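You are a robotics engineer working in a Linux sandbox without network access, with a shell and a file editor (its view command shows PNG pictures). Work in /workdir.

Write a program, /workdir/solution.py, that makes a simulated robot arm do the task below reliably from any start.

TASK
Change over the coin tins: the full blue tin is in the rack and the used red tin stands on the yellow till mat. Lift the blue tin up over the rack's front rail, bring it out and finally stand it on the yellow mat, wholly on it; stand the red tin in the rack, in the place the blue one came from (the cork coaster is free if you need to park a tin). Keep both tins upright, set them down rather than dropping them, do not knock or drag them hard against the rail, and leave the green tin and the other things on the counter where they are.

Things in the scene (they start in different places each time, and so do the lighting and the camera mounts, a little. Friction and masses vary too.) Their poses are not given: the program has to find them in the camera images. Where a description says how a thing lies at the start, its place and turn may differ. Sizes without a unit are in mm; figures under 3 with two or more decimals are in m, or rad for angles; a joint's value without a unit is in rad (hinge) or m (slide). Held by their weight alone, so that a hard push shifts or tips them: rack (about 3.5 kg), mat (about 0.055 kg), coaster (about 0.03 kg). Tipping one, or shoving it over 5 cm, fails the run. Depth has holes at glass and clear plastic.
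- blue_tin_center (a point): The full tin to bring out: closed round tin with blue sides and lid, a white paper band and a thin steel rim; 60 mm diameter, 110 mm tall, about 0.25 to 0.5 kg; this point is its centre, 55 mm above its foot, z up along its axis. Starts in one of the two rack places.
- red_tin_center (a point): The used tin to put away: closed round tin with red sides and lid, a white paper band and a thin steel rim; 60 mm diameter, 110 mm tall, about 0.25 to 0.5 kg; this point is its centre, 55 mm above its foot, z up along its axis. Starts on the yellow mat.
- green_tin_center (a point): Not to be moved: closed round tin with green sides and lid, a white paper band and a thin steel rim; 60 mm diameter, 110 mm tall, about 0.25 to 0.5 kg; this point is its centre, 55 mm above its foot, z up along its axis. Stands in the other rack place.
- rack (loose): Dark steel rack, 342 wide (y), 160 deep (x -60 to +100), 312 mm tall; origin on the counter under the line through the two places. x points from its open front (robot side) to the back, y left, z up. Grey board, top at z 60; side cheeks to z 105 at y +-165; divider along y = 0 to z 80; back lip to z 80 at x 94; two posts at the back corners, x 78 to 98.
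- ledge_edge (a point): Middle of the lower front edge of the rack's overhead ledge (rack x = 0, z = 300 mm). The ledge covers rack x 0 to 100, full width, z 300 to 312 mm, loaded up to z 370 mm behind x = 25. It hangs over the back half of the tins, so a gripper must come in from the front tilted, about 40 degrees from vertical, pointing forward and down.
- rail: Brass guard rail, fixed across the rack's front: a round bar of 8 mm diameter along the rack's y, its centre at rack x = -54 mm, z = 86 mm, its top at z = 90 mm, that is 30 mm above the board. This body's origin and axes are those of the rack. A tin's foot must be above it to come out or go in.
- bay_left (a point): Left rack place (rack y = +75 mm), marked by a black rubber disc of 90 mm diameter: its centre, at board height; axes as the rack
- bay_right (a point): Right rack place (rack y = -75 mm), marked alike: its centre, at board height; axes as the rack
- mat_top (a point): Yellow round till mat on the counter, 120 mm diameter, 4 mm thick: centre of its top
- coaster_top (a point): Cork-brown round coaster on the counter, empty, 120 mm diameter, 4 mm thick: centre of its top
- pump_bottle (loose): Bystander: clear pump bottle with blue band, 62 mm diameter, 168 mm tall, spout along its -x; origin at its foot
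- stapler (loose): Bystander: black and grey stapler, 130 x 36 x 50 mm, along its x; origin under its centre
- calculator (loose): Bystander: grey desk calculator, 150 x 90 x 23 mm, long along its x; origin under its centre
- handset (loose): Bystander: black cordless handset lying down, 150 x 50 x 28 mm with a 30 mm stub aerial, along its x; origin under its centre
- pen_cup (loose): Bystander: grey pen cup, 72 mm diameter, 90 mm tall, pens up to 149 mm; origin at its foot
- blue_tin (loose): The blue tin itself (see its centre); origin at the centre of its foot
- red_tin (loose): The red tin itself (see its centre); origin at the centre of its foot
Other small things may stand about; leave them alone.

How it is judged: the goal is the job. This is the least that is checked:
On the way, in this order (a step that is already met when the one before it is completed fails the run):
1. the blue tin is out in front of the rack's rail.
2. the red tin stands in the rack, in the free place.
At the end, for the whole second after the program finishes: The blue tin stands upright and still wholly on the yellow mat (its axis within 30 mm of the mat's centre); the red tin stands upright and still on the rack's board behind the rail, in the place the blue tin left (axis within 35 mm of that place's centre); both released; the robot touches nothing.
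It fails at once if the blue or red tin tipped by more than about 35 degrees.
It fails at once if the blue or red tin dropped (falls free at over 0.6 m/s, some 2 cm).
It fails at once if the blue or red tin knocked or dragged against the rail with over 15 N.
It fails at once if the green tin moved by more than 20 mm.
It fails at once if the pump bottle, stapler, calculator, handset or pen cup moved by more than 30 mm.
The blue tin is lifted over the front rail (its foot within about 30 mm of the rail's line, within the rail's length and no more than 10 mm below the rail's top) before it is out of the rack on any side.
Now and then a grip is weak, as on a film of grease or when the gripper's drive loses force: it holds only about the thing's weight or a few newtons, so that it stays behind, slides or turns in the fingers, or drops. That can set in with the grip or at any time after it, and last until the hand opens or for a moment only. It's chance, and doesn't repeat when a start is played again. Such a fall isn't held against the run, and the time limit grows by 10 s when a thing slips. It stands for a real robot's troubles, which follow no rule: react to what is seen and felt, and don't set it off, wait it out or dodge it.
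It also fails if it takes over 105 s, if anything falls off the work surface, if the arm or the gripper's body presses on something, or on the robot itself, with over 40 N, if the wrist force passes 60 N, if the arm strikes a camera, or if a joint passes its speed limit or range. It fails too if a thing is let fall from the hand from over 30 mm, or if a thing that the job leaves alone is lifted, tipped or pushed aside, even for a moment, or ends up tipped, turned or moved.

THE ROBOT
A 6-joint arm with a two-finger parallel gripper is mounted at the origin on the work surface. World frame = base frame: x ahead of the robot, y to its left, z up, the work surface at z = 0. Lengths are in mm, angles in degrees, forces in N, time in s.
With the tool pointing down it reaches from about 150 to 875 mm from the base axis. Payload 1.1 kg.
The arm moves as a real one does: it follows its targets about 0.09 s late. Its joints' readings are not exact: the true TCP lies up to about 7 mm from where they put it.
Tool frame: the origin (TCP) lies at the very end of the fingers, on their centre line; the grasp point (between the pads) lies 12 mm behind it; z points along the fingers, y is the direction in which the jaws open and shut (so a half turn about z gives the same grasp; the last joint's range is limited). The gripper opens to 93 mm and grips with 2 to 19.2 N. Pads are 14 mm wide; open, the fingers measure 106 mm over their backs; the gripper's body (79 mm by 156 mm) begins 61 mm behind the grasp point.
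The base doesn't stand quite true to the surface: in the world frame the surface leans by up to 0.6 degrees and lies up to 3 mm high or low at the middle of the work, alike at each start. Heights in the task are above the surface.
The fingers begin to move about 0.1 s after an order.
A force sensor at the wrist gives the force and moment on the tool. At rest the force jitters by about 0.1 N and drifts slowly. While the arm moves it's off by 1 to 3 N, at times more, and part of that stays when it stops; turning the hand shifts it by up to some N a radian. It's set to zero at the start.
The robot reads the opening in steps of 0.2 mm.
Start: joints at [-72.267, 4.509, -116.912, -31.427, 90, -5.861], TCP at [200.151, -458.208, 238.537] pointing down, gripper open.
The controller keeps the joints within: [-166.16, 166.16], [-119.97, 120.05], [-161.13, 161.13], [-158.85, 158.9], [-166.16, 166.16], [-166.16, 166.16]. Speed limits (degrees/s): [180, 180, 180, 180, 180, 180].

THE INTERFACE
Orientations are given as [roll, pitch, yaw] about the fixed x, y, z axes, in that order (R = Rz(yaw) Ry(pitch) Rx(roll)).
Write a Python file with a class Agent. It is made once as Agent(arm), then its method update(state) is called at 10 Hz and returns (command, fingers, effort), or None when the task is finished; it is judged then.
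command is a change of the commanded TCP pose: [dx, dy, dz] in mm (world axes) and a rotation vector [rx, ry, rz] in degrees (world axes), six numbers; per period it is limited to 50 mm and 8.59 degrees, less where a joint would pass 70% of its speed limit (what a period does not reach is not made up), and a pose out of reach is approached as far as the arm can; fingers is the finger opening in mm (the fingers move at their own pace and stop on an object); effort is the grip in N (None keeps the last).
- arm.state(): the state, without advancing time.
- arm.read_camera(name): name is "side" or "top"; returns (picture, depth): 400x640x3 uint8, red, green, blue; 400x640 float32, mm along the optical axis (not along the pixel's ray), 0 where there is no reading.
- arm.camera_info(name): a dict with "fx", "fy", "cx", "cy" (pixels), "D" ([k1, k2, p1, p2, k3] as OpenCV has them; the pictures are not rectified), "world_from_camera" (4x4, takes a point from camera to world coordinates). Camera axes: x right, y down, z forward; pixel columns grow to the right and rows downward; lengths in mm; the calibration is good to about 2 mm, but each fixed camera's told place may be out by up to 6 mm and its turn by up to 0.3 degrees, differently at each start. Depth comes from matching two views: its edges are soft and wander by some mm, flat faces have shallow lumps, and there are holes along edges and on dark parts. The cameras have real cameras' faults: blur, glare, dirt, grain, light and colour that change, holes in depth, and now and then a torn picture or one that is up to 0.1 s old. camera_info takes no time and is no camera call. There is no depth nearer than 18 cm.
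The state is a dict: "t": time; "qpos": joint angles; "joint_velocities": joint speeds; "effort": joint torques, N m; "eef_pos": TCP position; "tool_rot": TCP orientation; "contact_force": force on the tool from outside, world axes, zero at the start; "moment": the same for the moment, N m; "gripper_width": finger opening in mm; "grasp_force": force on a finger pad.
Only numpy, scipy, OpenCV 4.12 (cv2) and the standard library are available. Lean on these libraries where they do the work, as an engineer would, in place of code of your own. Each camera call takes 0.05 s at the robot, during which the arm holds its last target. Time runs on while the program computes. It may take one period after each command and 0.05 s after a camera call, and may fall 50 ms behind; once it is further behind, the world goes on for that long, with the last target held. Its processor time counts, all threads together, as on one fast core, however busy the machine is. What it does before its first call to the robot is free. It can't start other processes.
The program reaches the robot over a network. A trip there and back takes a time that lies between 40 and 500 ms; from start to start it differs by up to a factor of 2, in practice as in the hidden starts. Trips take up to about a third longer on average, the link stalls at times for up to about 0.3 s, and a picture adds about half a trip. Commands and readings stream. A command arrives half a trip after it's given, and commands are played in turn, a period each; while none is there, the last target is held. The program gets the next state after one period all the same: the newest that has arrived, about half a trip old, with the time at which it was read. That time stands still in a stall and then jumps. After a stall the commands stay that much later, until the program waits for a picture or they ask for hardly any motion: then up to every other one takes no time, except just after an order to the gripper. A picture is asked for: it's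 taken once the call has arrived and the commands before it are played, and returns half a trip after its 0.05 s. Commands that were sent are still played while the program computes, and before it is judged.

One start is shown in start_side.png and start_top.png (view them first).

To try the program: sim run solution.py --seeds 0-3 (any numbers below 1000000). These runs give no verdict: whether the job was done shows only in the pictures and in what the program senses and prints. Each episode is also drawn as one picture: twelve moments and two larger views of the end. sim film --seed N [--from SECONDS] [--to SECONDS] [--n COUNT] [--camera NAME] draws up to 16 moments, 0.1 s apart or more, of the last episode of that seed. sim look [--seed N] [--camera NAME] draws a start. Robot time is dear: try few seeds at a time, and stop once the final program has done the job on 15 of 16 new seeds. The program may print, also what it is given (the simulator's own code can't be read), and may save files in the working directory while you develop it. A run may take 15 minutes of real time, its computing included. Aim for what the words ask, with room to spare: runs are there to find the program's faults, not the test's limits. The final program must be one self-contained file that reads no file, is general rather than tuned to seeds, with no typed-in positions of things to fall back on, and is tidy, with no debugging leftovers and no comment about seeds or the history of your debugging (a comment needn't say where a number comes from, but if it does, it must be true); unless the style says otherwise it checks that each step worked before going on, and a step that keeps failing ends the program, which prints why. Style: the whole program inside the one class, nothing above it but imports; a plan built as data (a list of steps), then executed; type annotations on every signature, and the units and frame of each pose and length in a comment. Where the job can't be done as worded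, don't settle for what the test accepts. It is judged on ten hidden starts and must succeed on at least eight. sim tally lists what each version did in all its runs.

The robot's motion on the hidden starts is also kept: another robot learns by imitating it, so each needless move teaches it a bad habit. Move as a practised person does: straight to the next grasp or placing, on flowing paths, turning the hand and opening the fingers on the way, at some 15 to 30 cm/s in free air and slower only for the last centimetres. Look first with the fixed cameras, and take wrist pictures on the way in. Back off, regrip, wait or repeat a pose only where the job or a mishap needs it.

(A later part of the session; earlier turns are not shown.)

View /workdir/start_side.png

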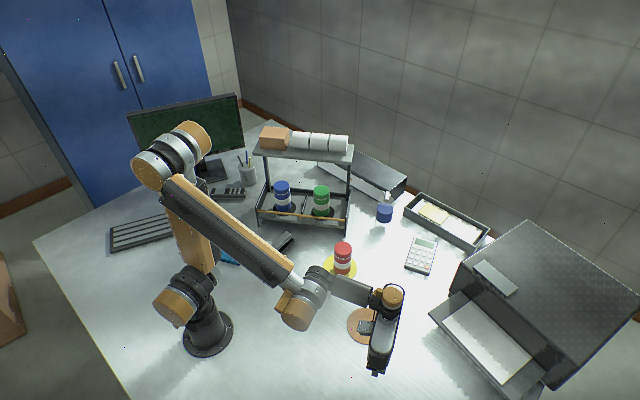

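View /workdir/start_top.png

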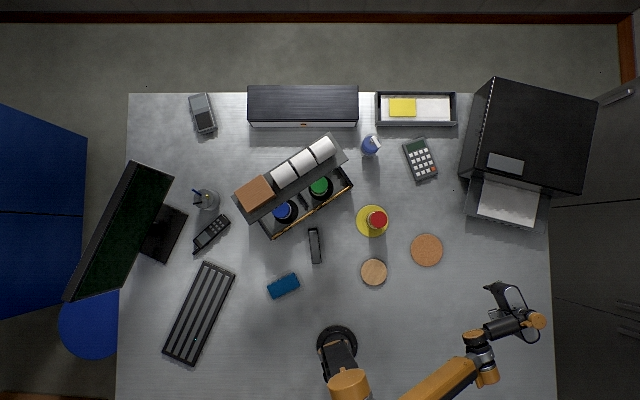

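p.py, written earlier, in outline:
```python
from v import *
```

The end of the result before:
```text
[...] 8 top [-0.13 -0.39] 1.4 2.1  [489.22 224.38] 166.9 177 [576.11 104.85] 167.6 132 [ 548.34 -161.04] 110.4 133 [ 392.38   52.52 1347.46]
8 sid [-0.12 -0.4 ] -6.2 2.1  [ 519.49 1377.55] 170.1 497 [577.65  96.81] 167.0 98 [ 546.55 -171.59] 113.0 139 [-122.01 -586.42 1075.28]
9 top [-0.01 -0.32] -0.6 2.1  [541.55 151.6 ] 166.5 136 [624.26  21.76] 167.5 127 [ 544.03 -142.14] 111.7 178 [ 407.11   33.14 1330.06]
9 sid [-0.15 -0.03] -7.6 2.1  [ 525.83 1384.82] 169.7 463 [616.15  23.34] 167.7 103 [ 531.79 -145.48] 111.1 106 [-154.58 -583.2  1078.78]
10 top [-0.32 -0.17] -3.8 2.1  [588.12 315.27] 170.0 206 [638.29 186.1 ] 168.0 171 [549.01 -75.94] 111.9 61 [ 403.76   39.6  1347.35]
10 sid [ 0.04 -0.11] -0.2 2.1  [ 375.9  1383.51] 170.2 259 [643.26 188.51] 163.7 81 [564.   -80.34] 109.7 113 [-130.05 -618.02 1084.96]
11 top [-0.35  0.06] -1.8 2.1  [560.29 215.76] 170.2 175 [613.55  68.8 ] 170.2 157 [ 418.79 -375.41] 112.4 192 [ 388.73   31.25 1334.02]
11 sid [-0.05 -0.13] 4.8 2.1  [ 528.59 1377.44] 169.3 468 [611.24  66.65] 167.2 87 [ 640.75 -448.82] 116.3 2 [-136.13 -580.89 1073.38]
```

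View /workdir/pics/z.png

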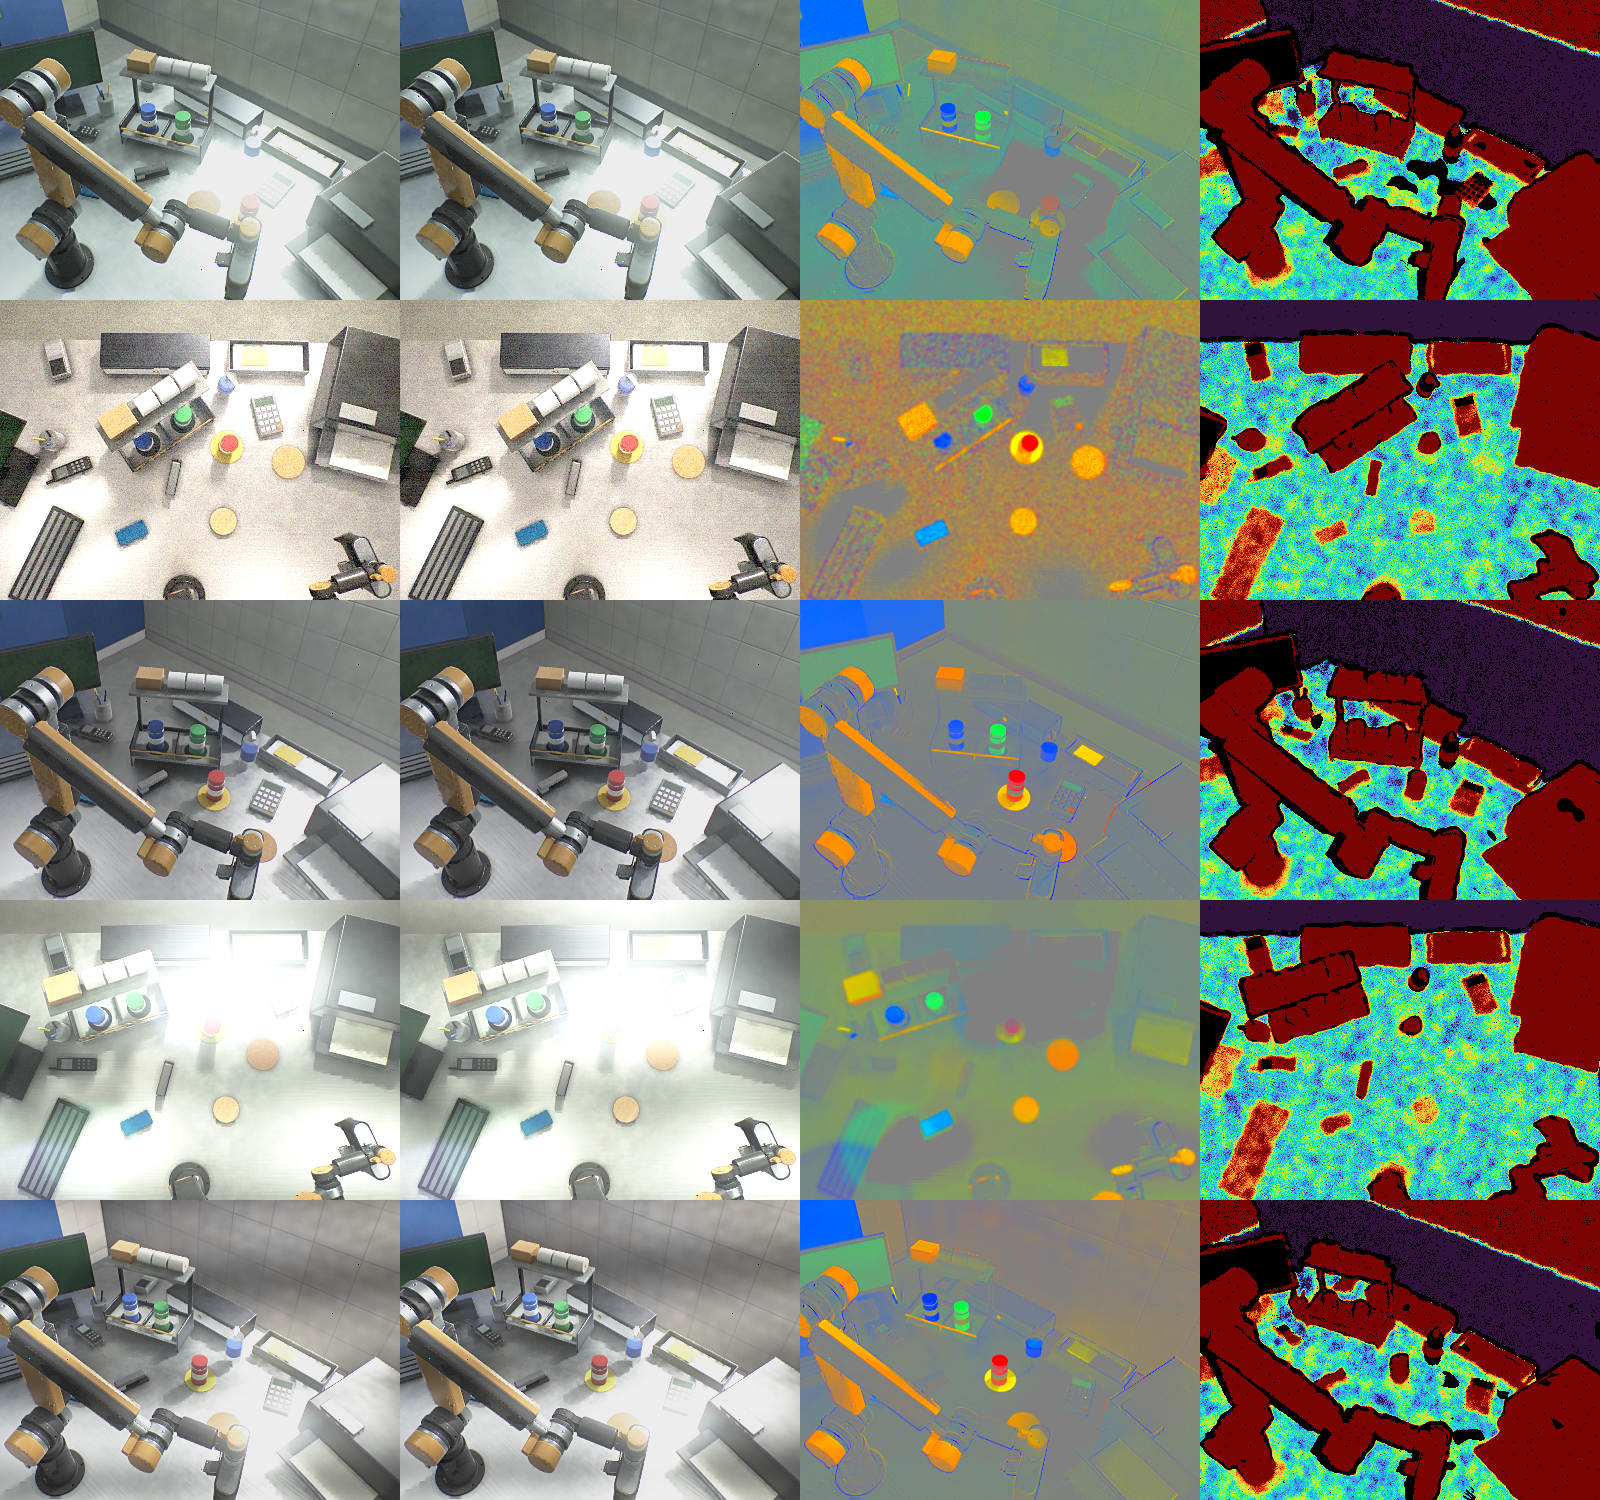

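```bash
cd /workdir; cat > b.py <<'E'
from p import *
def proj(X,I):
    T=np.linalg.inv(I['world_from_camera']);K=np.array([[I['fx'],0,I['cx']],[0,I['fy'],I['cy']],[0,0,1]])
    return cv2.projectPoints(X.reshape(-1,3)@T[:3,:3].T+T[:3,3],np.zeros(3),np.zeros(3),K,I['D'])[0].reshape(X.shape[:-1]+(2,)).astype('float32')
rows=[]
for c in('top','side'):
  r=[];r2=[]
  for i in (0,4,8,10):
    d=load(i);g=np.arange(100,-100,-.5);Y,X=np.meshgrid(g,g)
    uv=proj(np.dstack([X,Y,X*0+5]),d[c+'_info'])
    r.append((255*(cv2.remap(d[c][0][0],uv,None,cv2.INTER_CUBIC)[...,::-1]/255)**.6).astype('uint8'))
    z=d[c][0][1];H=cloud(z,d[c+'_info'])[...,2]
    zc=cv2.applyColorMap(np.clip((H+15)/80*255,0,255).astype('uint8'),cv2.COLORMAP_TURBO);zc[z==0]=0
    r2.append(cv2.remap(zc,uv,None,cv2.INTER_NEAREST))
  rows+=[np.hstack(r),np.hstack(r2)]
cv2.imwrite('pics/z.png',np.vstack(rows))
d=load(4)
cv2.imwrite('pics/g.png',np.hstack([cv2.resize(d['side'][0][0][200:400,250:450,::-1],None,fx=4,fy=4,interpolation=cv2.INTER_CUBIC),cv2.resize(d['top'][0][0][200:400,380:580,::-1],None,fx=4,fy=4,interpolation=cv2.INTER_CUBIC)]))
E
python3 b.py
```

View /workdir/pics/z.png

View /workdir/pics/g.png

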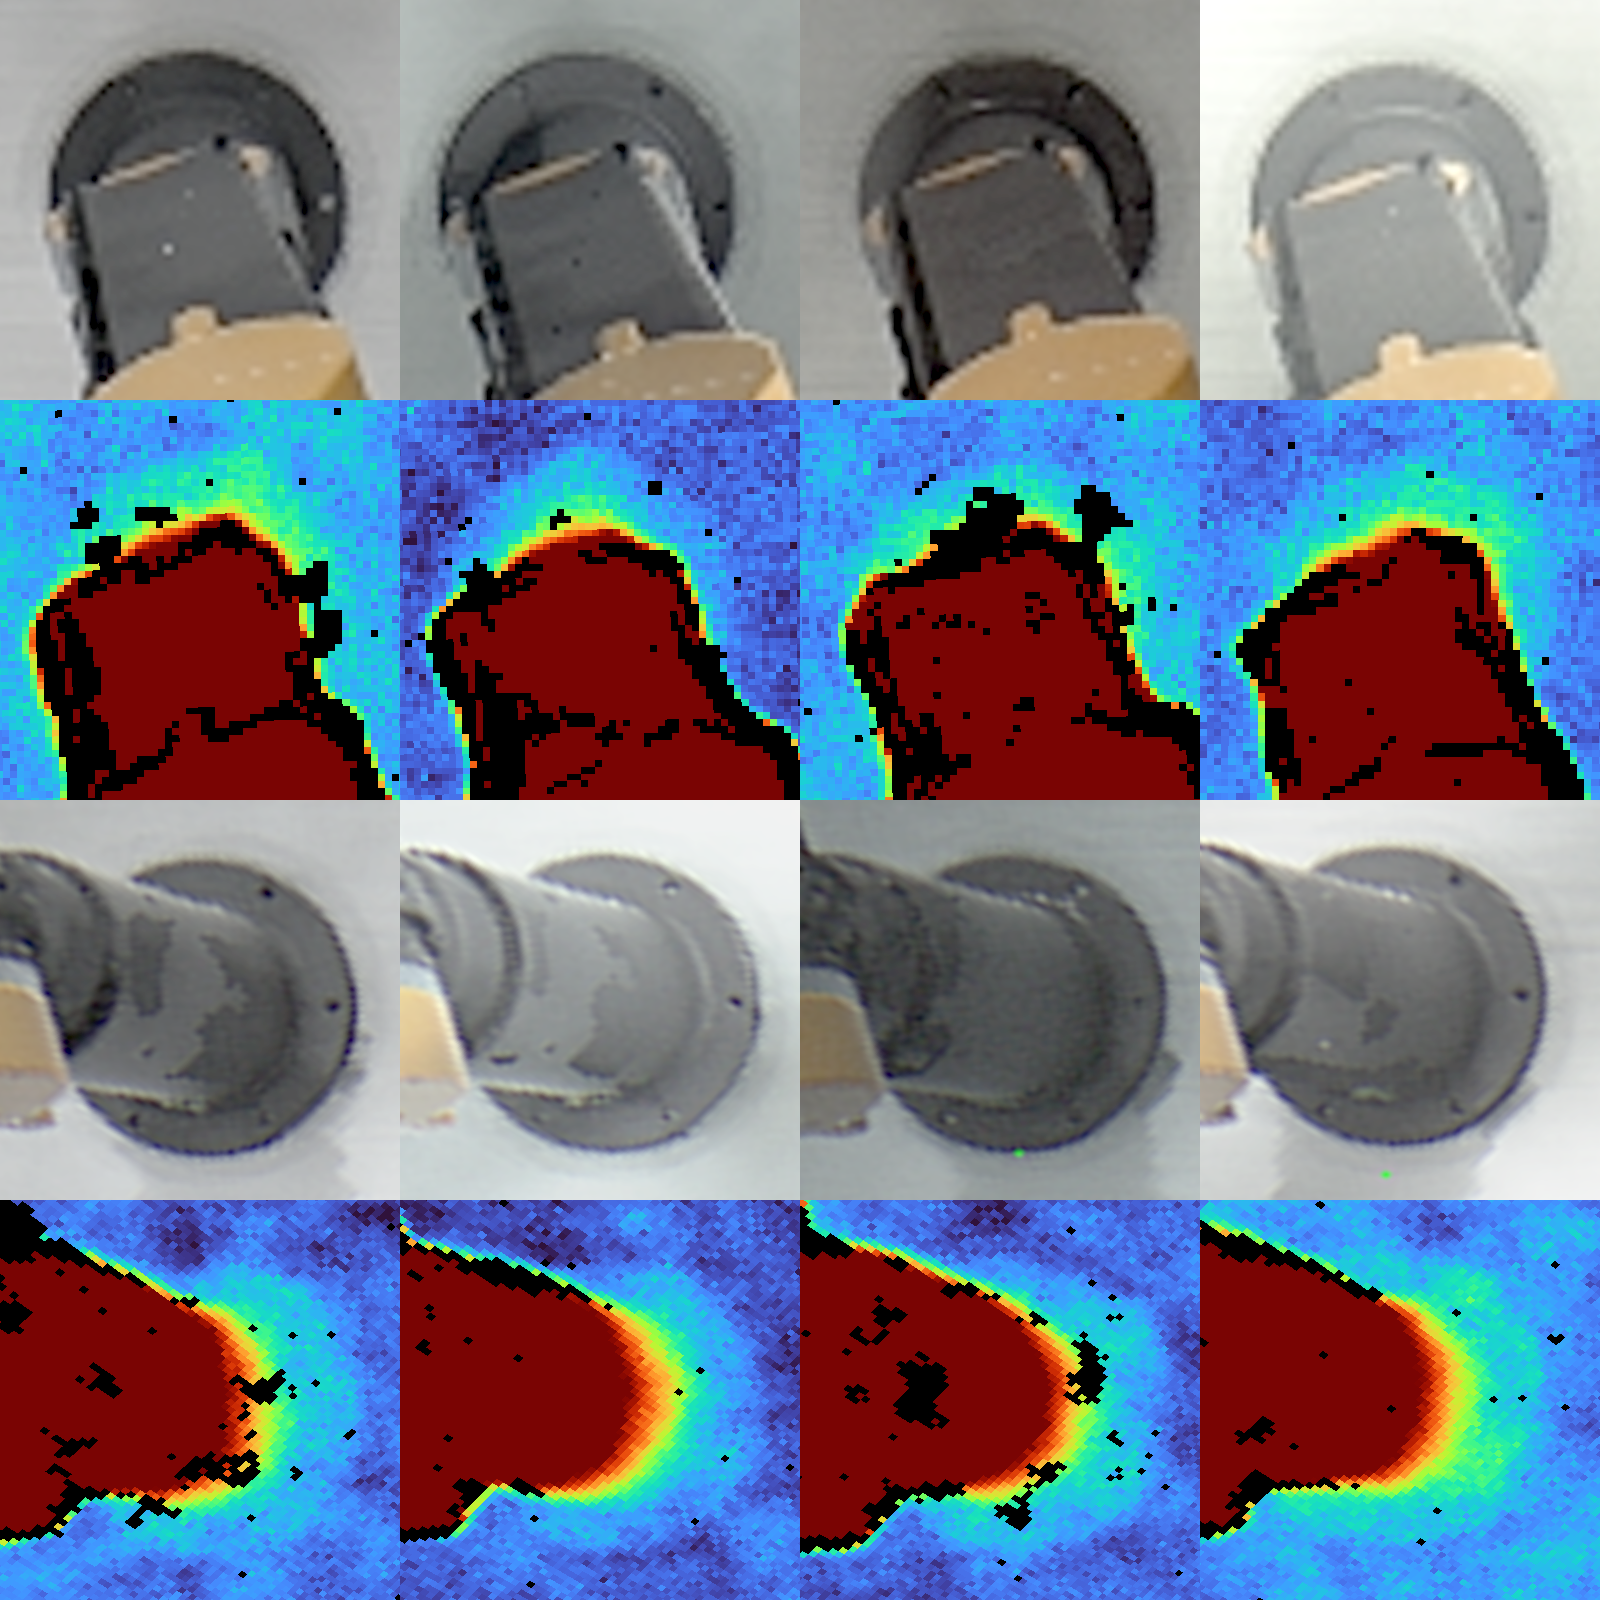

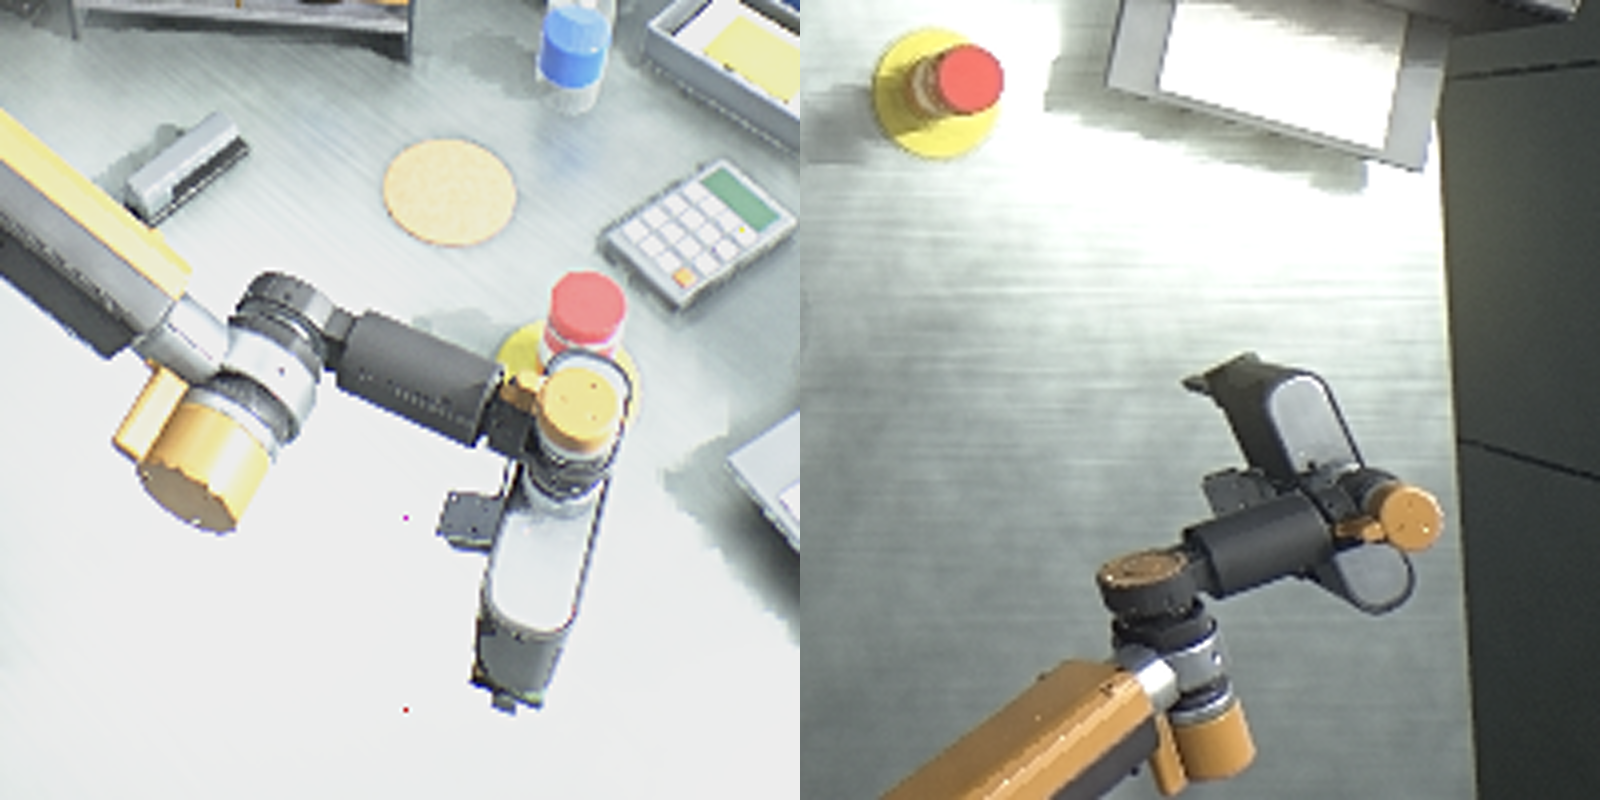

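```bash
cd /workdir; cat > head.txt <<'E'
from typing import Any, Callable, Generator, Optional

import cv2
import numpy as np
from scipy import ndimage
from scipy.spatial.transform import Rotation


class Agent:
    """Swaps the blue tin in the rack with the red tin on the mat, by way of the coaster.

    Units: mm, degrees, N and s, unless a comment says otherwise.
    World frame: the robot's base frame, with z measured up from the counter.
    Rack frame: x from the open front to the back, y left, z up from the counter.
    A hand pose is [x, y, z, heading, tilt]: the grasp point (mm, world), the direction the hand
    faces (degrees about world z) and its forward lean from pointing straight down (degrees).
    """

    # Sizes of things (mm); heights are above the counter.
    TIN_RADIUS = 30.0
    TIN_HEIGHT = 110.0
    DISC_RADIUS = 60.0  # mat and coaster
    DISC_TOP = 4.0
    BOARD_TOP = 60.0
    RAIL_AXIS = 86.0
    RAIL_TOP = 90.0
    RAIL_AHEAD = 54.0  # from the rack places to the rail, along rack -x
    BAY_SPACING = 150.0  # along rack y
    FLANGE_RADIUS = 74.0  # the robot's round foot, centred on the world origin
    FLANGE_TOP = 4.0
    REACH = (150.0, 875.0)  # from the base axis

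E
cat > vis.txt <<'E'
    # ------------------------------------------------------------------ cameras

    def make_camera(self, name: str) -> dict:
        """Lens model, pose (world from camera, mm) and pixel rays (camera frame, z = 1)."""
        info = self.arm.camera_info(name)
        matrix = np.array([[info["fx"], 0, info["cx"]], [0, info["fy"], info["cy"]], [0, 0, 1]])
        lens = np.asarray(info["D"], float)
        pixels = np.dstack(np.meshgrid(np.arange(640.0), np.arange(400.0)))
        rays = cv2.undistortPoints(pixels.reshape(-1, 1, 2), matrix, lens).reshape(pixels.shape)
        return {"matrix": matrix, "lens": lens, "pose": np.array(info["world_from_camera"], float),
                "rays": np.dstack([rays, np.ones(rays.shape[:2])]), "aligned": False}

    def look(self, *names: str) -> list[dict]:
        """One view per name: the camera, its picture and each pixel's point (mm, world)."""
        views = []
        for name in names:
            picture, depth = self.arm.read_camera(name)
            camera = self.cameras[name]
            view = dict(camera, rgb=picture.astype(np.float32), depth=depth)
            if not camera["aligned"]:
                self.align(view)
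                camera.update(pose=view["pose"], aligned=True)
            views.append(dict(view, points=self.cloud(view)))
        return views

    @staticmethod
    def cloud(view: dict) -> np.ndarray:
        """The point seen at each pixel (mm, world); NaN where there is no depth."""
        depth = np.where(view["depth"] > 0, view["depth"], np.nan)
        return (view["rays"] * depth[..., None]) @ view["pose"][:3, :3].T + view["pose"][:3, 3]

    def align(self, view: dict) -> None:
        """Correct the view's pose: the counter goes to z = 0, the robot's foot to the origin."""
        points = self.cloud(view)[::3, ::3].reshape(-1, 3)
        points = points[(np.abs(points[:, 2]) < 25) & self.in_reach(points)]
        terms = np.column_stack([points[:, :2], np.ones(len(points))])
        plane = np.array([0.0, 0.0, np.median(points[:, 2])])
        for tolerance in (10, 6, 4, 4):  # mm
            flat = np.abs(terms @ plane - points[:, 2]) < tolerance
            plane = np.linalg.lstsq(terms[flat], points[flat, 2], rcond=None)[0]
        level = np.eye(4)
        level[:3, :3] = Rotation.from_rotvec([-plane[1], plane[0], 0]).as_matrix()
        level[2, 3] = -plane[2]
        view["pose"] = level @ view["pose"]
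        foot, quality = self.fit_circle(view, "dark", np.array([0, 0, self.FLANGE_TOP]),
                                        self.FLANGE_RADIUS, 18)
        if quality > self.MIN_EDGE:
            view["pose"][:2, 3] -= foot[:2]

    def in_reach(self, points: np.ndarray) -> np.ndarray:
        """Which of the points (mm, world) lie in the arm's working ring."""
        distance = np.hypot(points[..., 0], points[..., 1])
        return (distance > self.REACH[0]) & (distance < self.REACH[1])

    @staticmethod
    def colourness(rgb: np.ndarray, colour: str) -> np.ndarray:
        """How strongly each pixel shows the colour, in grey levels."""
        r, g, b = rgb[..., 0], rgb[..., 1], rgb[..., 2]
        if colour == "red":
            strength = r - np.maximum(g, b) - np.maximum(g - b, 0)
        elif colour == "green":
            strength = g - np.maximum(r, b)
        elif colour == "blue":
            strength = b - np.maximum(r, g)
        elif colour == "yellow":
            strength = np.minimum(r, g) - b
        elif colour == "cork":
            strength = r - b + 20
        else:
            strength = 255 - (r + g + b) / 3
        return np.maximum(strength, 0)

    def sample(self, view: dict, colour: str, grid: np.ndarray) -> tuple[np.ndarray, np.ndarray]:
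        """Colour strength at a 2-D grid of points (mm, world), and which are in plain sight."""
        local = (grid - view["pose"][:3, 3]) @ view["pose"][:3, :3]
        x, y = local[..., 0] / local[..., 2], local[..., 1] / local[..., 2]
        matrix = view["matrix"]
        ideal = np.dstack([matrix[0, 0] * x + matrix[0, 2], matrix[1, 1] * y + matrix[1, 2]])
        warp = cv2.initUndistortRectifyMap(matrix, view["lens"], None, matrix, (640, 400),
                                           cv2.CV_32FC2)[0]
        pixels = cv2.remap(warp, ideal.astype(np.float32), None, cv2.INTER_LINEAR,
                           borderMode=cv2.BORDER_REPLICATE)
        rgb = cv2.remap(view["rgb"], pixels, None, cv2.INTER_LINEAR)
        depth = cv2.remap(view["depth"], pixels, None, cv2.INTER_NEAREST)
        framed = ((ideal >= 0) & (ideal <= (639, 399))).all(axis=2)
        hidden = (depth > 0) & (depth < local[..., 2] - 40)
        return self.colourness(rgb, colour), framed & ~hidden

    @staticmethod
    def level_grid(centre: np.ndarray, half: int, pitch: int) -> np.ndarray:
        """A level square of points (mm, world) about the centre; half-width and pitch in mm."""
        steps = np.arange(-half, half + 1, pitch)
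        x, y = np.meshgrid(steps, steps, indexing="ij")
        return centre + np.dstack([x, y, np.zeros_like(x)])

    # ------------------------------------------------------------------ finding things

    def fit_circle(self, view: dict, colour: str, guess: np.ndarray, radius: float,
                   search: int) -> tuple[np.ndarray, float]:
        """Centre (mm, world) of the level coloured circle within `search` mm of the guess.

        The quality is the mean root of the colour step over the outline, hidden parts giving 0.
        """
        half = int(radius) + search + 5
        strength, seen = self.sample(view, colour, self.level_grid(guess, half, 1))
        angles = np.linspace(0, 2 * np.pi, 72, endpoint=False)  # rad
        score = np.zeros((2 * search + 1, 2 * search + 1))
        for spoke in np.column_stack([np.cos(angles), np.sin(angles)]):
            inner, outer = (tuple(slice(i - search, i + search + 1)
                                  for i in half + np.rint(r * spoke).astype(int))
                            for r in (radius - 3, radius + 3))
            step = (strength[inner] - strength[outer]) * (seen[inner] & seen[outer])
            score += step / np.sqrt(np.abs(step) + 4) / len(angles)
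        best = np.unravel_index(score.argmax(), score.shape)
        return guess + (best[0] - search, best[1] - search, 0), float(score.max())

    def locate_circle(self, views: list[dict], colour: str, guess: np.ndarray, radius: float,
                      search: int) -> tuple[np.ndarray, float]:
        """fit_circle in every view: the weighted centre (mm, world) and the best quality."""
        fits = [self.fit_circle(view, colour, guess, radius, search) for view in views]
        centres, quality = (np.array(column) for column in zip(*fits))
        agrees = np.linalg.norm(centres - centres[quality.argmax()], axis=1) < 10
        weights = np.maximum(quality, 1e-3) ** 2 * agrees
        return np.average(centres, axis=0, weights=weights), float(quality.max())

    def find_tins(self, views: list[dict], colour: str, floor: float) -> list[np.ndarray]:
        """Feet (mm, world) of upright tins of the colour at height `floor` (mm), best first."""
        lid = floor + self.TIN_HEIGHT
        found = []
        for view in views:
            points = view["points"]
            level = (np.abs(points[..., 2] - lid) < 12) & self.in_reach(points)
            tinted = self.colourness(cv2.blur(view["rgb"], (3, 3)), colour) > 10
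            count, labels, stats, _ = cv2.connectedComponentsWithStats(np.uint8(level & tinted))
            for label in range(1, count):
                if stats[label, cv2.CC_STAT_AREA] < 20:
                    continue
                patch = points[labels == label][:, :2]
                if np.ptp(patch, axis=0).max() < 3 * self.TIN_RADIUS:
                    guess = np.append(patch.mean(axis=0), lid)
                    found.append(self.locate_circle(views, colour, guess, self.TIN_RADIUS, 18))
        found.sort(key=lambda fit: -fit[1])
        return [np.append(top[:2], floor) for top, quality in found if quality > self.MIN_EDGE]

    def find_coaster(self, views: list[dict], mat: np.ndarray) -> Optional[np.ndarray]:
        """Centre of the coaster's top (mm, world): the best cork disc of its size off the mat."""
        pitch = 4  # mm
        grid = self.level_grid(np.array([0, 0, self.DISC_TOP]), int(self.REACH[1]), pitch)
        allowed = self.in_reach(grid) & (np.linalg.norm(grid - mat, axis=2) > 1.8 * self.DISC_RADIUS)
        rim = np.linalg.norm(self.level_grid(np.zeros(3), 72, pitch), axis=2) - self.DISC_RADIUS
        inner, outer = (rim > -10) & (rim < 0), (rim > 0) & (rim < 10)
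        kernel = inner / inner.sum() - outer / outer.sum()
        best, best_quality = None, self.MIN_EDGE
        for view in views:
            strength, seen = self.sample(view, "cork", grid)
            response = cv2.filter2D(strength, -1, kernel) * (allowed & seen)
            for _ in range(4):
                guess = grid.reshape(-1, 3)[response.argmax()]
                response[np.linalg.norm(grid - guess, axis=2) < self.DISC_RADIUS] = 0
                centre, quality = self.locate_circle(views, "cork", guess, self.DISC_RADIUS, 10)
                if quality > best_quality and self.is_bare(view, centre):
                    best, best_quality = centre, quality
        return best

    def is_bare(self, view: dict, centre: np.ndarray) -> bool:
        """Whether the view shows a thin disc with nothing on it at the centre (mm, world)."""
        offsets = view["points"][::2, ::2] - centre
        heights = offsets[np.hypot(offsets[..., 0], offsets[..., 1]) < self.DISC_RADIUS - 10][:, 2]
        return len(heights) > 20 and bool(np.percentile(np.abs(heights), 70) < 7)

    def find_rail(self, views: list[dict], middle: np.ndarray,
                  heading: float) -> Optional[tuple[float, float]]:
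        """The rack's heading (degrees, world) and how far (mm) its rail lies ahead of `middle`.

        `middle` (mm, world) and `heading` are a first estimate, from the two tins in the rack.
        """
        ahead = self.RAIL_AHEAD + np.arange(-22.0, 23.0)  # mm, along rack -x
        along = np.arange(-150.0, 151.0, 4.0)  # mm, along rack y
        best, best_quality = None, self.MIN_EDGE / 2
        for trial in heading + np.arange(-10, 10.1, 0.5):
            grid = (np.append(middle[:2], self.RAIL_AXIS) - ahead[:, None, None] * self.facing(trial)
                    + along[None, :, None] * self.facing(trial + 90))
            profile = np.mean([np.sqrt(self.sample(view, "yellow", grid)[0]).mean(axis=1)
                               for view in views], axis=0)
            profile = ndimage.gaussian_filter1d(profile, 2)
            ridge = profile[10:-10] - (profile[:-20] + profile[20:]) / 2
            if ridge.max() > best_quality:
                best, best_quality = (float(trial), float(ahead[10 + ridge.argmax()])), ridge.max()
        return best

    @staticmethod
    def facing(heading: float) -> np.ndarray:
        """The level unit vector (world) of a heading (degrees about world z)."""
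        return np.array([np.cos(np.radians(heading)), np.sin(np.radians(heading)), 0.0])

    @staticmethod
    def bearing(vector: np.ndarray) -> float:
        """The heading (degrees about world z) of a vector (world)."""
        return float(np.degrees(np.arctan2(vector[1], vector[0])))

E
cat > t.py <<'E'
from p import *
import time,sys
exec(open('head.txt').read()+"    MIN_EDGE=1.0\n"+open('vis.txt').read())
class Arm:
    def __init__(s,d): s.d=d;s.k=0
    def camera_info(s,c): return s.d[c+'_info']
    def read_camera(s,c): return s.d[c][s.k]
np.set_printoptions(precision=1)
for i in range(12):
    a=Agent();a.arm=Arm(load(i));a.cameras={c:a.make_camera(c) for c in('top','side')}
    t=time.process_time();V=a.look('top','side');print('==',i,[a.fit_circle(v,'dark',np.array([0,0,4.]),74,10) for v in V])
    F={}
    def show(n,c,g,r,s):
        f=[a.fit_circle(v,c,g,r,s) for v in V];print('  ',n,f[0][0][:2],(f[1][0]-f[0][0])[:2],round(f[0][1],1),round(f[1][1],1), 'r',int(np.hypot(*g[:2])))
    for c,h in(('blue',60),('green',60),('red',4)):
        L=a.find_tins(V,c,h);F[c]=L[0];show(c+str(len(L)),c,L[0]+(0,0,110),30,10)
    show('mat','yellow',F['red'],60,30)
    co=a.find_coaster(V,F['red']);show('co','cork',co,60,10)
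    m=(F['blue']+F['green'])/2;h=a.bearing(F['blue']-F['green'])+90
    if a.facing(h)@m<0:h-=180
    print('  ',np.linalg.norm(F['blue']-F['green']).round(1),round(h,1),a.find_rail(V,m,h),round(a.bearing(m)),round(time.process_time()-t,2))
E
OMP_NUM_THREADS=1 python3 t.py
```

```text
== 0 [(array([0., 0., 4.]), 5.750613711774349), (array([0., 0., 4.]), 5.969432935118675)]
   blue2 [526.8 146.9] [-1.  0.] 3.5 6.4 r 545
   green2 [578.8   2.1] [2. 0.] 3.8 5.4 r 580
   red2 [ 392.1 -409.8] [0. 1.] 7.2 3.7 r 567
   mat [ 402.1 -414.8] [2. 3.] 5.3 3.6 r 567
   co [ 447.4 -205.4] [-2.  1.] 5.1 3.3 r 491
   154.9 20.8 (17.798859293083922, 50.0) 8 0.87
== 1 [(array([0., 0., 4.]), 4.736907184123993), (array([0., 0., 4.]), 5.730962544679642)]
   blue2 [586.9 291.1] [-1. -3.] 5.1 6.3 r 653
   green2 [639.  137.6] [-5. -3.] 5.4 5.5 r 650
   red1 [ 346.6 -365.5] [-3.  0.] 7.5 1.6 r 503
   mat [ 346.6 -377.5] [-1.  5.] 5.6 2.0 r 503
   co [ 470.  -220.2] [-5.  2.] 6.2 5.0 r 516
   162.4 17.9 (19.441843518307564, 60.0) 19 0.76
== 2 [(array([0., 0., 4.]), 5.183423851616681), (array([0., 0., 4.]), 6.141715839505196)]
   blue2 [514.5 138.4] [0. 4.] 3.6 5.4 r 533
   green2 [567.5  -9.7] [3. 3.] 3.3 5.3 r 569
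   red1 [ 414.8 -366.3] [ -1. -10.] 7.6 0.3 r 553
   mat [ 404.8 -370.3] [2. 2.] 4.9 1.9 r 553
   co [ 443.1 -114.9] [3. 3.] 4.7 3.5 r 458
   158.9 20.2 (19.238675246433132, 60.0) 7 0.65
== 3 [(array([0., 0., 4.]), 4.4256546795368195), (array([0., 0., 4.]), 6.206823777407408)]
   blue3 [549.7  22.8] [ 0. -3.] 3.7 5.8 r 551
   green2 [474.4 149.2] [ 0. -1.] 3.5 6.7 r 497
   red2 [ 444.3 -268.4] [-3. -3.] 8.0 7.4 r 518
   mat [ 434.3 -265.4] [-1.  2.] 5.3 1.4 r 518
   co [ 441.6 -101.4] [2. 0.] 5.5 6.5 r 454
   149.4 30.7 (30.730281385978365, 56.0) 9 0.74
== 4 [(array([0., 0., 4.]), 4.233971184148686), (array([0., 0., 4.]), 5.67090555280447)]
   blue2 [624. 128.] [6. 7.] 6.0 5.3 r 640
   green2 [542.4 234.2] [6. 6.] 4.3 5.4 r 596
   red2 [ 477.6 -318.1] [-1. -2.] 7.5 7.5 r 573
   mat [ 470.6 -320.1] [2. 0.] 5.6 2.7 r 573
   co [ 553.5 -123.5] [2. 1.] 6.7 6.0 r 567
   134.1 36.9 (38.91832754449167, 56.0) 17 0.66
== 5 [(array([0., 0., 4.]), 4.672418225556612), (array([0., 0., 4.]), 5.817515128292143)]
   blue2 [550.9 274. ] [ 0. -4.] 4.9 4.0 r 614
   green2 [608.1 134.5] [-10. -10.] 6.2 1.6 r 622
   red2 [550.3 -59.9] [-4. -5.] 8.3 3.9 r 552
   mat [556.3 -59.9] [-1. -2.] 6.1 3.0 r 552
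   co [ 477.4 -379.3] [-3. -1.] 5.5 3.7 r 608
   149.0 22.6 (26.09262633109296, 55.0) 19 0.78
== 6 [(array([0., 0., 4.]), 4.811707407236099), (array([0., 0., 4.]), 6.489237777888775)]
   blue2 [559.8 216.4] [-4.  0.] 5.2 6.8 r 597
   green2 [613.8  85.1] [-3.  0.] 4.7 6.2 r 617
   red2 [ 501.7 -306. ] [-3.  0.] 8.3 2.2 r 587
   mat [ 511.7 -310. ] [-6.  2.] 5.4 1.1 r 587
   co [ 460.  -156.7] [-5.  1.] 5.7 2.6 r 484
   142.4 22.7 (22.745220187255768, 58.0) 14 0.67
== 7 [(array([0., 0., 4.]), 5.6961599960923195), (array([0., 0., 4.]), 7.755621053278446)]
   blue3 [634.2  98.7] [5. 4.] 6.4 6.0 r 645
   green2 [578.1 236.2] [-3. -2.] 2.8 3.7 r 622
   red2 [ 456.1 -247.7] [4. 0.] 8.2 8.6 r 520
   mat [ 461.1 -247.7] [5. 3.] 6.4 3.3 r 520
   co [ 323.1 -313.3] [2. 2.] 6.7 5.0 r 450
   147.7 24.4 (23.925528340686398, 52.0) 15 0.88
== 8 [(array([0., 0., 4.]), 4.406838238239288), (array([0., 0., 4.]), 4.5455562844872475)]
   blue2 [490.7 226.9] [2. 3.] 4.8 4.7 r 541
   green2 [584.1 108. ] [3. 1.] 3.7 4.1 r 594
   red2 [ 551.6 -159.6] [ 0. -1.] 7.6 4.7 r 574
   mat [ 553.6 -168.6] [3. 3.] 5.5 4.0 r 574
   co [ 446.1 -302.8] [0. 2.] 5.3 1.9 r 539
   151.9 37.9 (35.40308557131584, 52.0) 17 0.81
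== 9 [(array([0., 0., 4.]), 6.163656234741211), (array([0., 0., 4.]), 6.333998277783394)]
   blue2 [534.9 145.9] [2. 2.] 3.9 4.1 r 555
   green2 [626.7  16. ] [1. 4.] 4.3 5.8 r 625
   red2 [ 536.9 -143.8] [3. 1.] 7.5 7.6 r 557
   mat [ 533.9 -147.8] [2. 4.] 6.3 6.4 r 557
   co [ 481.  -375.7] [3. 5.] 5.5 3.9 r 609
   157.1 34.9 (35.37529897479311, 58.0) 8 0.87
== 10 [(array([0., 0., 4.]), 5.293067634105682), (array([0., 0., 4.]), 6.000892313197255)]
   blue2 [593.4 318.3] [4. 2.] 6.0 6.4 r 675
   green2 [639.4 184.7] [6. 3.] 4.2 5.5 r 669
   red2 [561.4 -79.7] [5. 0.] 2.6 7.8 r 572
   mat [569.4 -80.7] [4. 0.] 1.6 6.3 r 572
   co [ 465.8 -276. ] [3. 0.] 4.8 2.4 r 541
   140.9 19.9 (18.39678915671712, 52.0) 22 0.8
== 11 [(array([0., 0., 4.]), 5.019426561892033), (array([0., 0., 4.]), 5.227583535015583)]
   blue2 [562.6 215.6] [0. 1.] 5.6 5.7 r 602
   green2 [618.6  68. ] [0. 2.] 4.4 4.5 r 622
   red1 [ 419.  -382.9] [-4.  2.] 7.9 1.3 r 567
   mat [ 423.  -389.9] [-1.  5.] 6.0 2.7 r 567
   co [ 461.4 -203.9] [-2.  4.] 6.5 4.0 r 504
   156.9 20.9 (20.914145935828174, 57.0) 14 0.73
```

```bash
cd /workdir; cat > kin.py <<'E'
import numpy as np, pickle
class Agent:
    def __init__(s, arm):
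        s.log=[];c=[]
        def seg(d,n):
            w=np.hanning(n+2)[1:-1];w/=w.sum()
            c.extend(np.array(d,float)*k for k in w);c.extend([np.zeros(6)]*10)
        seg([100,60,40,27,12,0],15);seg([60,120,-60,0,0,40],15);seg([0,-50,80,0,0,-50],15);seg([-70,40,-80,0,0,10],15)
        s.c=c
    def update(s, st):
        if not s.c:
            pickle.dump(s.log,open('/workdir/kin.pkl','wb'));return None
        c=s.c.pop(0);s.log.append((st,c));return c,(93 if len(s.log)<20 or len(s.log)>50 else 30),19
E
sim run kin.py --seeds 0; cat > k.py <<'E'
import pickle,numpy as np
from scipy.spatial.transform import Rotation as R
np.set_printoptions(precision=2,suppress=True,linewidth=200)
L=pickle.load(open('kin.pkl','rb'));A=[];b=[];cmd=L[0][0]['eef_pos'].copy()
for i,(s,c) in enumerate(L):
    q=np.radians(s['qpos']);r=np.array([np.cos(q[0]),np.sin(q[0]),0]);t=np.array([-r[1],r[0],0]);z=np.array([0,0,1.])
    u=lambda a:np.sin(a)*r+np.cos(a)*z
    A.append(np.c_[z,u(q[1]),u(q[1]-q[2]),u(q[1]-q[2]+q[3]),t,R.from_euler('xyz',s['tool_rot'],degrees=True).as_matrix()[:,2]]);b.append(s['eef_pos'])
    if i<62 or i%3==0:print(i,round(s['t'],2),cmd-s['eef_pos'],s['contact_force'],s['moment']*1000,round(s['gripper_width'],1),s['qpos'][1:])
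    cmd+=c[:3]
A=np.vstack(A);b=np.hstack(b);w=np.linalg.lstsq(A,b,rcond=None)[0];print(w,(A@w-b).std())
E
python3 k.py
```

```text
seed 0: ran (11.37 s)
  peaks (forces smoothed over 0.04 s; joint_speed as a share of its limit): {'wrist_N': 0.38, 'joint_speed': 0.32}
seed 0 drawn, picture: /workdir/pics/film_13_0.png
1 run
0 0.0 [0. 0. 0.] [0. 0. 0.] [-0.08 -1.19  0.72] 93.0 [   4.52 -116.98  -31.38   90.     -5.86]
1 0.06 [0.47 0.28 0.12] [0.15 0.02 0.05] [ 1.96 -9.14 13.1 ] 93.0 [   4.51 -116.98  -31.38   90.     -5.86]
2 0.15 [2.32 1.34 0.85] [0.04 0.08 0.07] [ 4.55 10.58  3.81] 93.0 [   4.51 -116.98  -31.36   90.     -5.86]
3 0.26 [5.62 3.1  1.96] [-0.26  0.21 -0.19] [-12.71  -2.91   5.04] 93.0 [   4.51 -116.77  -30.88   89.98   -5.72]
4 0.34 [9.99 5.94 2.99] [-0.57  0.2   0.04] [-17.19   7.39   4.47] 93.0 [   4.51 -116.3   -29.93   89.92   -5.44]
5 0.45 [14.64  9.3   4.07] [-0.17 -0.08  0.29] [-37.82  -1.92  -1.12] 93.0 [   4.59 -115.37  -28.15   89.83   -4.93]
6 0.56 [19.16 11.74  6.13] [-0.8   0.44 -0.53] [-28.22  19.97 -13.09] 93.0 [   4.89 -113.83  -25.     89.72   -4.04]
7 0.66 [22.58 13.95  7.42] [-0.6   0.29  0.08] [-42.65   4.12   9.12] 93.0 [   5.4  -111.67  -20.86   89.67   -2.88]
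8 0.72 [29.13 17.96  9.97] [-0.73 -0.27 -0.07] [-50.11  -6.67  19.49] 93.0 [   5.83 -110.14  -18.01   89.67   -2.1 ]
9 0.85 [25.68 16.05  8.46] [ 0.02 -0.68  0.25] [-93.14 -46.15 -13.87] 93.0 [   7.22 -106.02  -10.77   89.88   -0.16]
10 0.96 [22.86 14.49  7.33] [-0.66 -0.41  0.11] [-119.87  -72.84   10.05] 93.0 [   8.72 -102.34   -4.66   90.31    1.39]
11 1.05 [20.47 13.11  6.42] [-0.04  0.05  0.32] [-142.74  -67.77    7.35] 93.0 [ 10.12 -99.25   0.24  90.79   2.57]
12 1.16 [15.11  9.94  4.4 ] [ 0.32 -0.05  0.21] [-181.96  -90.69   12.57] 93.0 [ 11.75 -95.93   5.3   91.42   3.71]
13 1.26 [10.32  7.06  2.62] [-0.02 -0.03  0.32] [-207.79 -108.59    4.32] 93.0 [ 13.07 -93.4    9.04  91.96   4.49]
14 1.36 [5.85 4.36 0.95] [ 0.06  0.58 -0.12] [-202.54 -100.04   -7.4 ] 93.0 [ 14.07 -91.54  11.74  92.4    5.02]
15 1.45 [ 2.62  2.38 -0.28] [ 0.14 -0.26  0.32] [-197.91 -104.94    8.45] 93.0 [ 14.69 -90.43  13.33  92.67   5.33]
16 1.56 [ 0.5   1.03 -0.94] [-0.21  0.01  0.2 ] [-219.07  -96.88   12.08] 93.0 [ 15.07 -89.77  14.28  92.85   5.5 ]
17 1.66 [-0.    0.64 -1.03] [0.19 0.04 0.32] [-198.27  -88.75    6.71] 93.0 [ 15.19 -89.58  14.56  92.91   5.56]
18 1.75 [-0.03  0.59 -1.02] [0.27 0.12 0.01] [-191.24 -117.13   12.16] 93.0 [ 15.21 -89.56  14.61  92.93   5.57]
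19 1.86 [-0.06  0.59 -0.97] [-0.11 -0.19  0.11] [-205.06 -100.59    6.18] 93.0 [ 15.22 -89.55  14.62  92.93   5.57]
20 1.94 [-0.08  0.61 -0.91] [0.13 0.14 0.1 ] [-194.29  -98.48  -12.89] 93.0 [ 15.23 -89.55  14.62  92.93   5.57]
21 2.06 [-0.1   0.64 -0.85] [0.08 0.19 0.17] [-211.62  -93.11    2.47] 93.0 [ 15.24 -89.54  14.62  92.94   5.57]
22 2.16 [-0.11  0.65 -0.81] [-0.07  0.23  0.11] [-221.62  -95.85   -9.74] 78.9 [ 15.25 -89.54  14.62  92.94   5.57]
23 2.26 [-0.12  0.66 -0.79] [0.09 0.12 0.03] [-212.6   -91.86   10.75] 51.3 [ 15.25 -89.54  14.62  92.94   5.57]
24 2.36 [-0.12  0.66 -0.79] [0.02 0.34 0.03] [-212.5  -103.85    0.35] 32.8 [ 15.25 -89.54  14.62  92.94   5.57]
25 2.46 [-0.12  0.67 -0.78] [0.22 0.12 0.08] [-203.09  -89.63   10.83] 30.3 [ 15.25 -89.54  14.62  92.94   5.57]
26 2.56 [ 0.15  1.23 -1.07] [0.01 0.11 0.26] [-200.84  -79.4    -0.17] 30.1 [ 15.25 -89.54  14.62  92.94   5.57]
27 2.66 [ 1.07  3.29 -2.17] [0.06 0.13 0.18] [-219.39 -103.98   29.56] 30.1 [ 15.25 -89.54  14.62  92.94   5.57]
28 2.75 [ 2.89  7.54 -4.47] [-0.22  0.07  0.07] [-221.87  -69.71   -9.39] 30.1 [ 15.25 -89.54  14.62  92.91   5.48]
29 2.86 [ 5.41 13.01 -6.44] [-0.29 -0.48  0.47] [-224.85  -87.97   14.79] 30.1 [ 15.24 -89.82  14.39  92.66   5.05]
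30 2.96 [ 8.44 18.5  -8.71] [-0.34 -0.2   0.65] [-221.18  -99.26   18.99] 30.1 [ 15.08 -90.48  14.    92.22   4.28]
31 3.04 [ 11.85  25.14 -12.28] [-0.4  -0.28  0.96] [-203.73  -92.04   15.78] 30.1 [ 14.81 -91.27  13.48  91.66   3.3 ]
32 3.16 [ 13.11  27.61 -13.92] [-0.64 -0.33 -0.09] [-217.57  -99.84    5.84] 30.1 [ 14.33 -92.76  12.46  90.6    1.43]
33 3.26 [ 14.19  29.83 -15.21] [ 0.14 -0.01  0.55] [-193.31 -131.09   26.76] 30.1 [ 13.9  -94.32  11.33  89.49  -0.53]
34 3.36 [ 14.2   29.89 -15.33] [-0.44 -0.9  -0.01] [-189.61 -146.81    5.05] 30.1 [ 13.47 -96.02  10.01  88.27  -2.71]
35 3.46 [ 13.13  27.72 -14.33] [-0.29  0.22  0.55] [-150.18 -155.39   26.59] 30.1 [ 13.09 -97.75   8.58  87.02  -4.93]
36 3.56 [ 11.13  23.61 -12.38] [ 0.1  -0.87 -0.11] [-139.1  -178.05   -8.28] 30.1 [ 12.79 -99.35   7.16  85.84  -7.04]
37 3.66 [ 8.51 18.23 -9.77] [-0.75 -0.1  -0.26] [-102.62 -200.38   10.88] 30.1 [  12.58 -100.73    5.85   84.81   -8.89]
38 3.76 [ 5.66 12.39 -6.9 ] [-0.1   0.12  0.52] [-106.32 -190.98   -9.19] 30.1 [  12.44 -101.82    4.75   83.98  -10.39]
39 3.86 [ 3.09  7.22 -4.29] [-0.33  0.16  0.22] [ -92.26 -207.88   -3.03] 30.1 [  12.37 -102.59    3.93   83.38  -11.48]
40 3.95 [ 1.29  3.61 -2.42] [-0.51  0.42  0.01] [ -84.69 -203.72    4.27] 30.1 [  12.34 -103.02    3.44   83.02  -12.12]
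41 4.06 [ 0.13  1.3  -1.18] [-0.5   0.19  0.52] [ -85.79 -202.17    4.32] 30.1 [  12.32 -103.28    3.14   82.81  -12.51]
42 4.16 [-0.13  0.82 -0.86] [-0.56 -0.34  0.3 ] [ -85.17 -200.3    -5.69] 30.1 [  12.32 -103.34    3.05   82.74  -12.63]
43 4.25 [-0.13  0.84 -0.83] [-0.53  0.07  0.34] [ -90.55 -200.59    9.91] 30.1 [  12.32 -103.35    3.03   82.73  -12.64]
44 4.36 [-0.12  0.83 -0.83] [-0.49  0.1   0.25] [ -97.55 -201.97   32.55] 30.1 [  12.32 -103.35    3.03   82.73  -12.65]
45 4.45 [-0.1   0.82 -0.81] [-0.55  0.1   0.28] [ -96.67 -181.49    3.92] 30.1 [  12.32 -103.36    3.03   82.73  -12.65]
46 4.55 [-0.09  0.81 -0.8 ] [-0.5   0.11  0.41] [ -76.76 -205.78    0.67] 30.1 [  12.32 -103.36    3.03   82.73  -12.65]
47 4.66 [-0.13  0.75 -0.79] [-0.54 -0.07  0.39] [ -82.67 -205.19    1.42] 30.1 [  12.32 -103.36    3.03   82.73  -12.65]
48 4.76 [-0.19  0.66 -0.79] [-0.59 -0.02  0.16] [ -94.4  -190.13   24.45] 30.1 [  12.32 -103.36    3.03   82.73  -12.65]
49 4.86 [-0.2   0.63 -0.79] [-0.67 -0.02  0.17] [ -88.25 -191.59   18.48] 30.1 [  12.32 -103.36    3.03   82.73  -12.65]
50 4.95 [-0.21  0.63 -0.79] [-0.51  0.08  0.24] [ -88.73 -188.1    26.26] 30.1 [  12.32 -103.36    3.03   82.73  -12.65]
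51 5.05 [-0.21  0.39 -0.41] [-0.75 -0.03  0.37] [-110.01 -195.46   10.2 ] 30.1 [  12.32 -103.36    3.03   82.73  -12.65]
52 5.16 [-0.21 -0.53  1.06] [-0.76 -0.07  0.22] [-100.31 -184.95   17.91] 30.1 [  12.32 -103.36    3.03   82.73  -12.65]
53 5.26 [-0.18 -2.9   4.18] [-0.45 -0.1   0.16] [ -84.07 -203.82    7.81] 44.0 [  12.32 -103.35    3.12   82.84  -12.42]
54 5.36 [-0.19 -5.53  7.68] [-0.58  0.29  0.38] [ -78.84 -210.4    -4.43] 71.8 [  12.32 -103.06    3.52   83.21  -11.75]
55 5.46 [-0.35 -7.57 10.93] [-0.85 -0.1   0.23] [-107.1  -198.4    -4.48] 90.1 [  12.32 -102.39    4.27   83.93  -10.45]
56 5.54 [ -0.37 -10.14  15.1 ] [-0.42  0.18  0.38] [-103.91 -203.56    4.65] 92.6 [  12.32 -101.6     5.17   84.84   -8.8 ]
57 5.66 [ -0.37 -11.2   16.69] [-0.01  0.37  0.32] [-120.78 -188.79  -10.04] 93.0 [  12.32 -100.17    6.8    86.62   -5.6 ]
58 5.76 [ -0.38 -12.1   18.3 ] [-0.19 -0.4   0.33] [-154.21 -166.72   -1.6 ] 93.0 [ 12.32 -98.73   8.37  88.56  -2.17]
59 5.85 [ -0.38 -12.56  19.66] [-0.04 -0.22  0.07] [-170.18 -159.29   -2.89] 93.0 [ 12.32 -97.36   9.8   90.55   1.37]
60 5.96 [ -0.3  -11.07  18.03] [0.3  0.14 0.49] [-198.33 -135.34   -5.69] 93.0 [ 12.24 -95.85  11.31  93.02   5.75]
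61 6.06 [-0.24 -9.27 15.41] [0.26 0.05 0.32] [-199.52 -115.96   -2.52] 93.0 [ 12.04 -94.66  12.4   95.21   9.68]
63 6.26 [-0.08 -4.52  7.99] [-0.69 -0.5   0.56] [-229.25  -82.49   -3.58] 93.0 [ 11.55 -93.08  13.68  98.73  16.15]
66 6.56 [-0.12  0.27 -0.05] [-0.31 -0.5   0.13] [-245.64  -65.81   11.67] 93.0 [ 11.12 -92.29  14.18 100.98  20.4 ]
69 6.85 [-0.28  0.47 -0.64] [0.24 0.07 0.33] [-227.61  -57.88   -2.04] 93.0 [ 11.1  -92.25  14.21 101.13  20.69]
72 7.15 [-0.24  0.58 -0.69] [-0.05  0.15  0.16] [-227.78  -67.4     3.93] 93.0 [ 11.1  -92.24  14.21 101.13  20.69]
75 7.45 [-0.17  0.65 -0.79] [0.2  0.1  0.36] [-229.52  -49.07   -1.13] 93.0 [ 11.09 -92.24  14.21 101.13  20.69]
78 7.76 [-4.39  3.04 -6.01] [0.24 0.27 0.38] [-215.08  -47.89  -23.16] 93.0 [ 11.03 -92.27  14.19 101.13  20.64]
81 8.06 [-13.58   8.35 -16.12] [0.39 0.1  0.19] [-221.82  -65.6   -22.81] 93.0 [ 10.24 -94.77  12.75 100.45  19.34]
84 8.36 [-17.35  10.43 -20.47] [-0.09 -1.08  0.46] [-223.17  -89.02  -22.41] 93.0 [   8.32 -100.83    9.17   98.75   16.11]
87 8.64 [-11.92   7.21 -14.37] [-0.21 -0.8   0.05] [-193.49  -79.06   20.84] 93.0 [   6.53 -107.09    5.2    96.89   12.67]
90 8.96 [-2.01  1.6  -2.95] [-0.15 -0.34  0.23] [-229.29  -73.4     5.96] 93.0 [   5.59 -110.82    2.63   95.71   10.52]
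93 9.26 [-0.28  0.71 -0.86] [-0.22 -0.15  0.38] [-220.04  -96.72   12.03] 93.0 [   5.49 -111.28    2.27   95.54   10.23]
96 9.55 [-0.24  0.65 -0.79] [-0.07 -0.09  0.41] [-216.42 -106.86    7.63] 93.0 [   5.49 -111.29    2.27   95.54   10.23]
99 9.86 [-0.22  0.62 -0.77] [-0.32 -0.14  0.23] [-208.92 -101.86   10.69] 93.0 [   5.49 -111.3     2.27   95.54   10.23]
[240.2  395.25 372.98 148.02  51.08 201.26] 2.6126414091540215e-13
```

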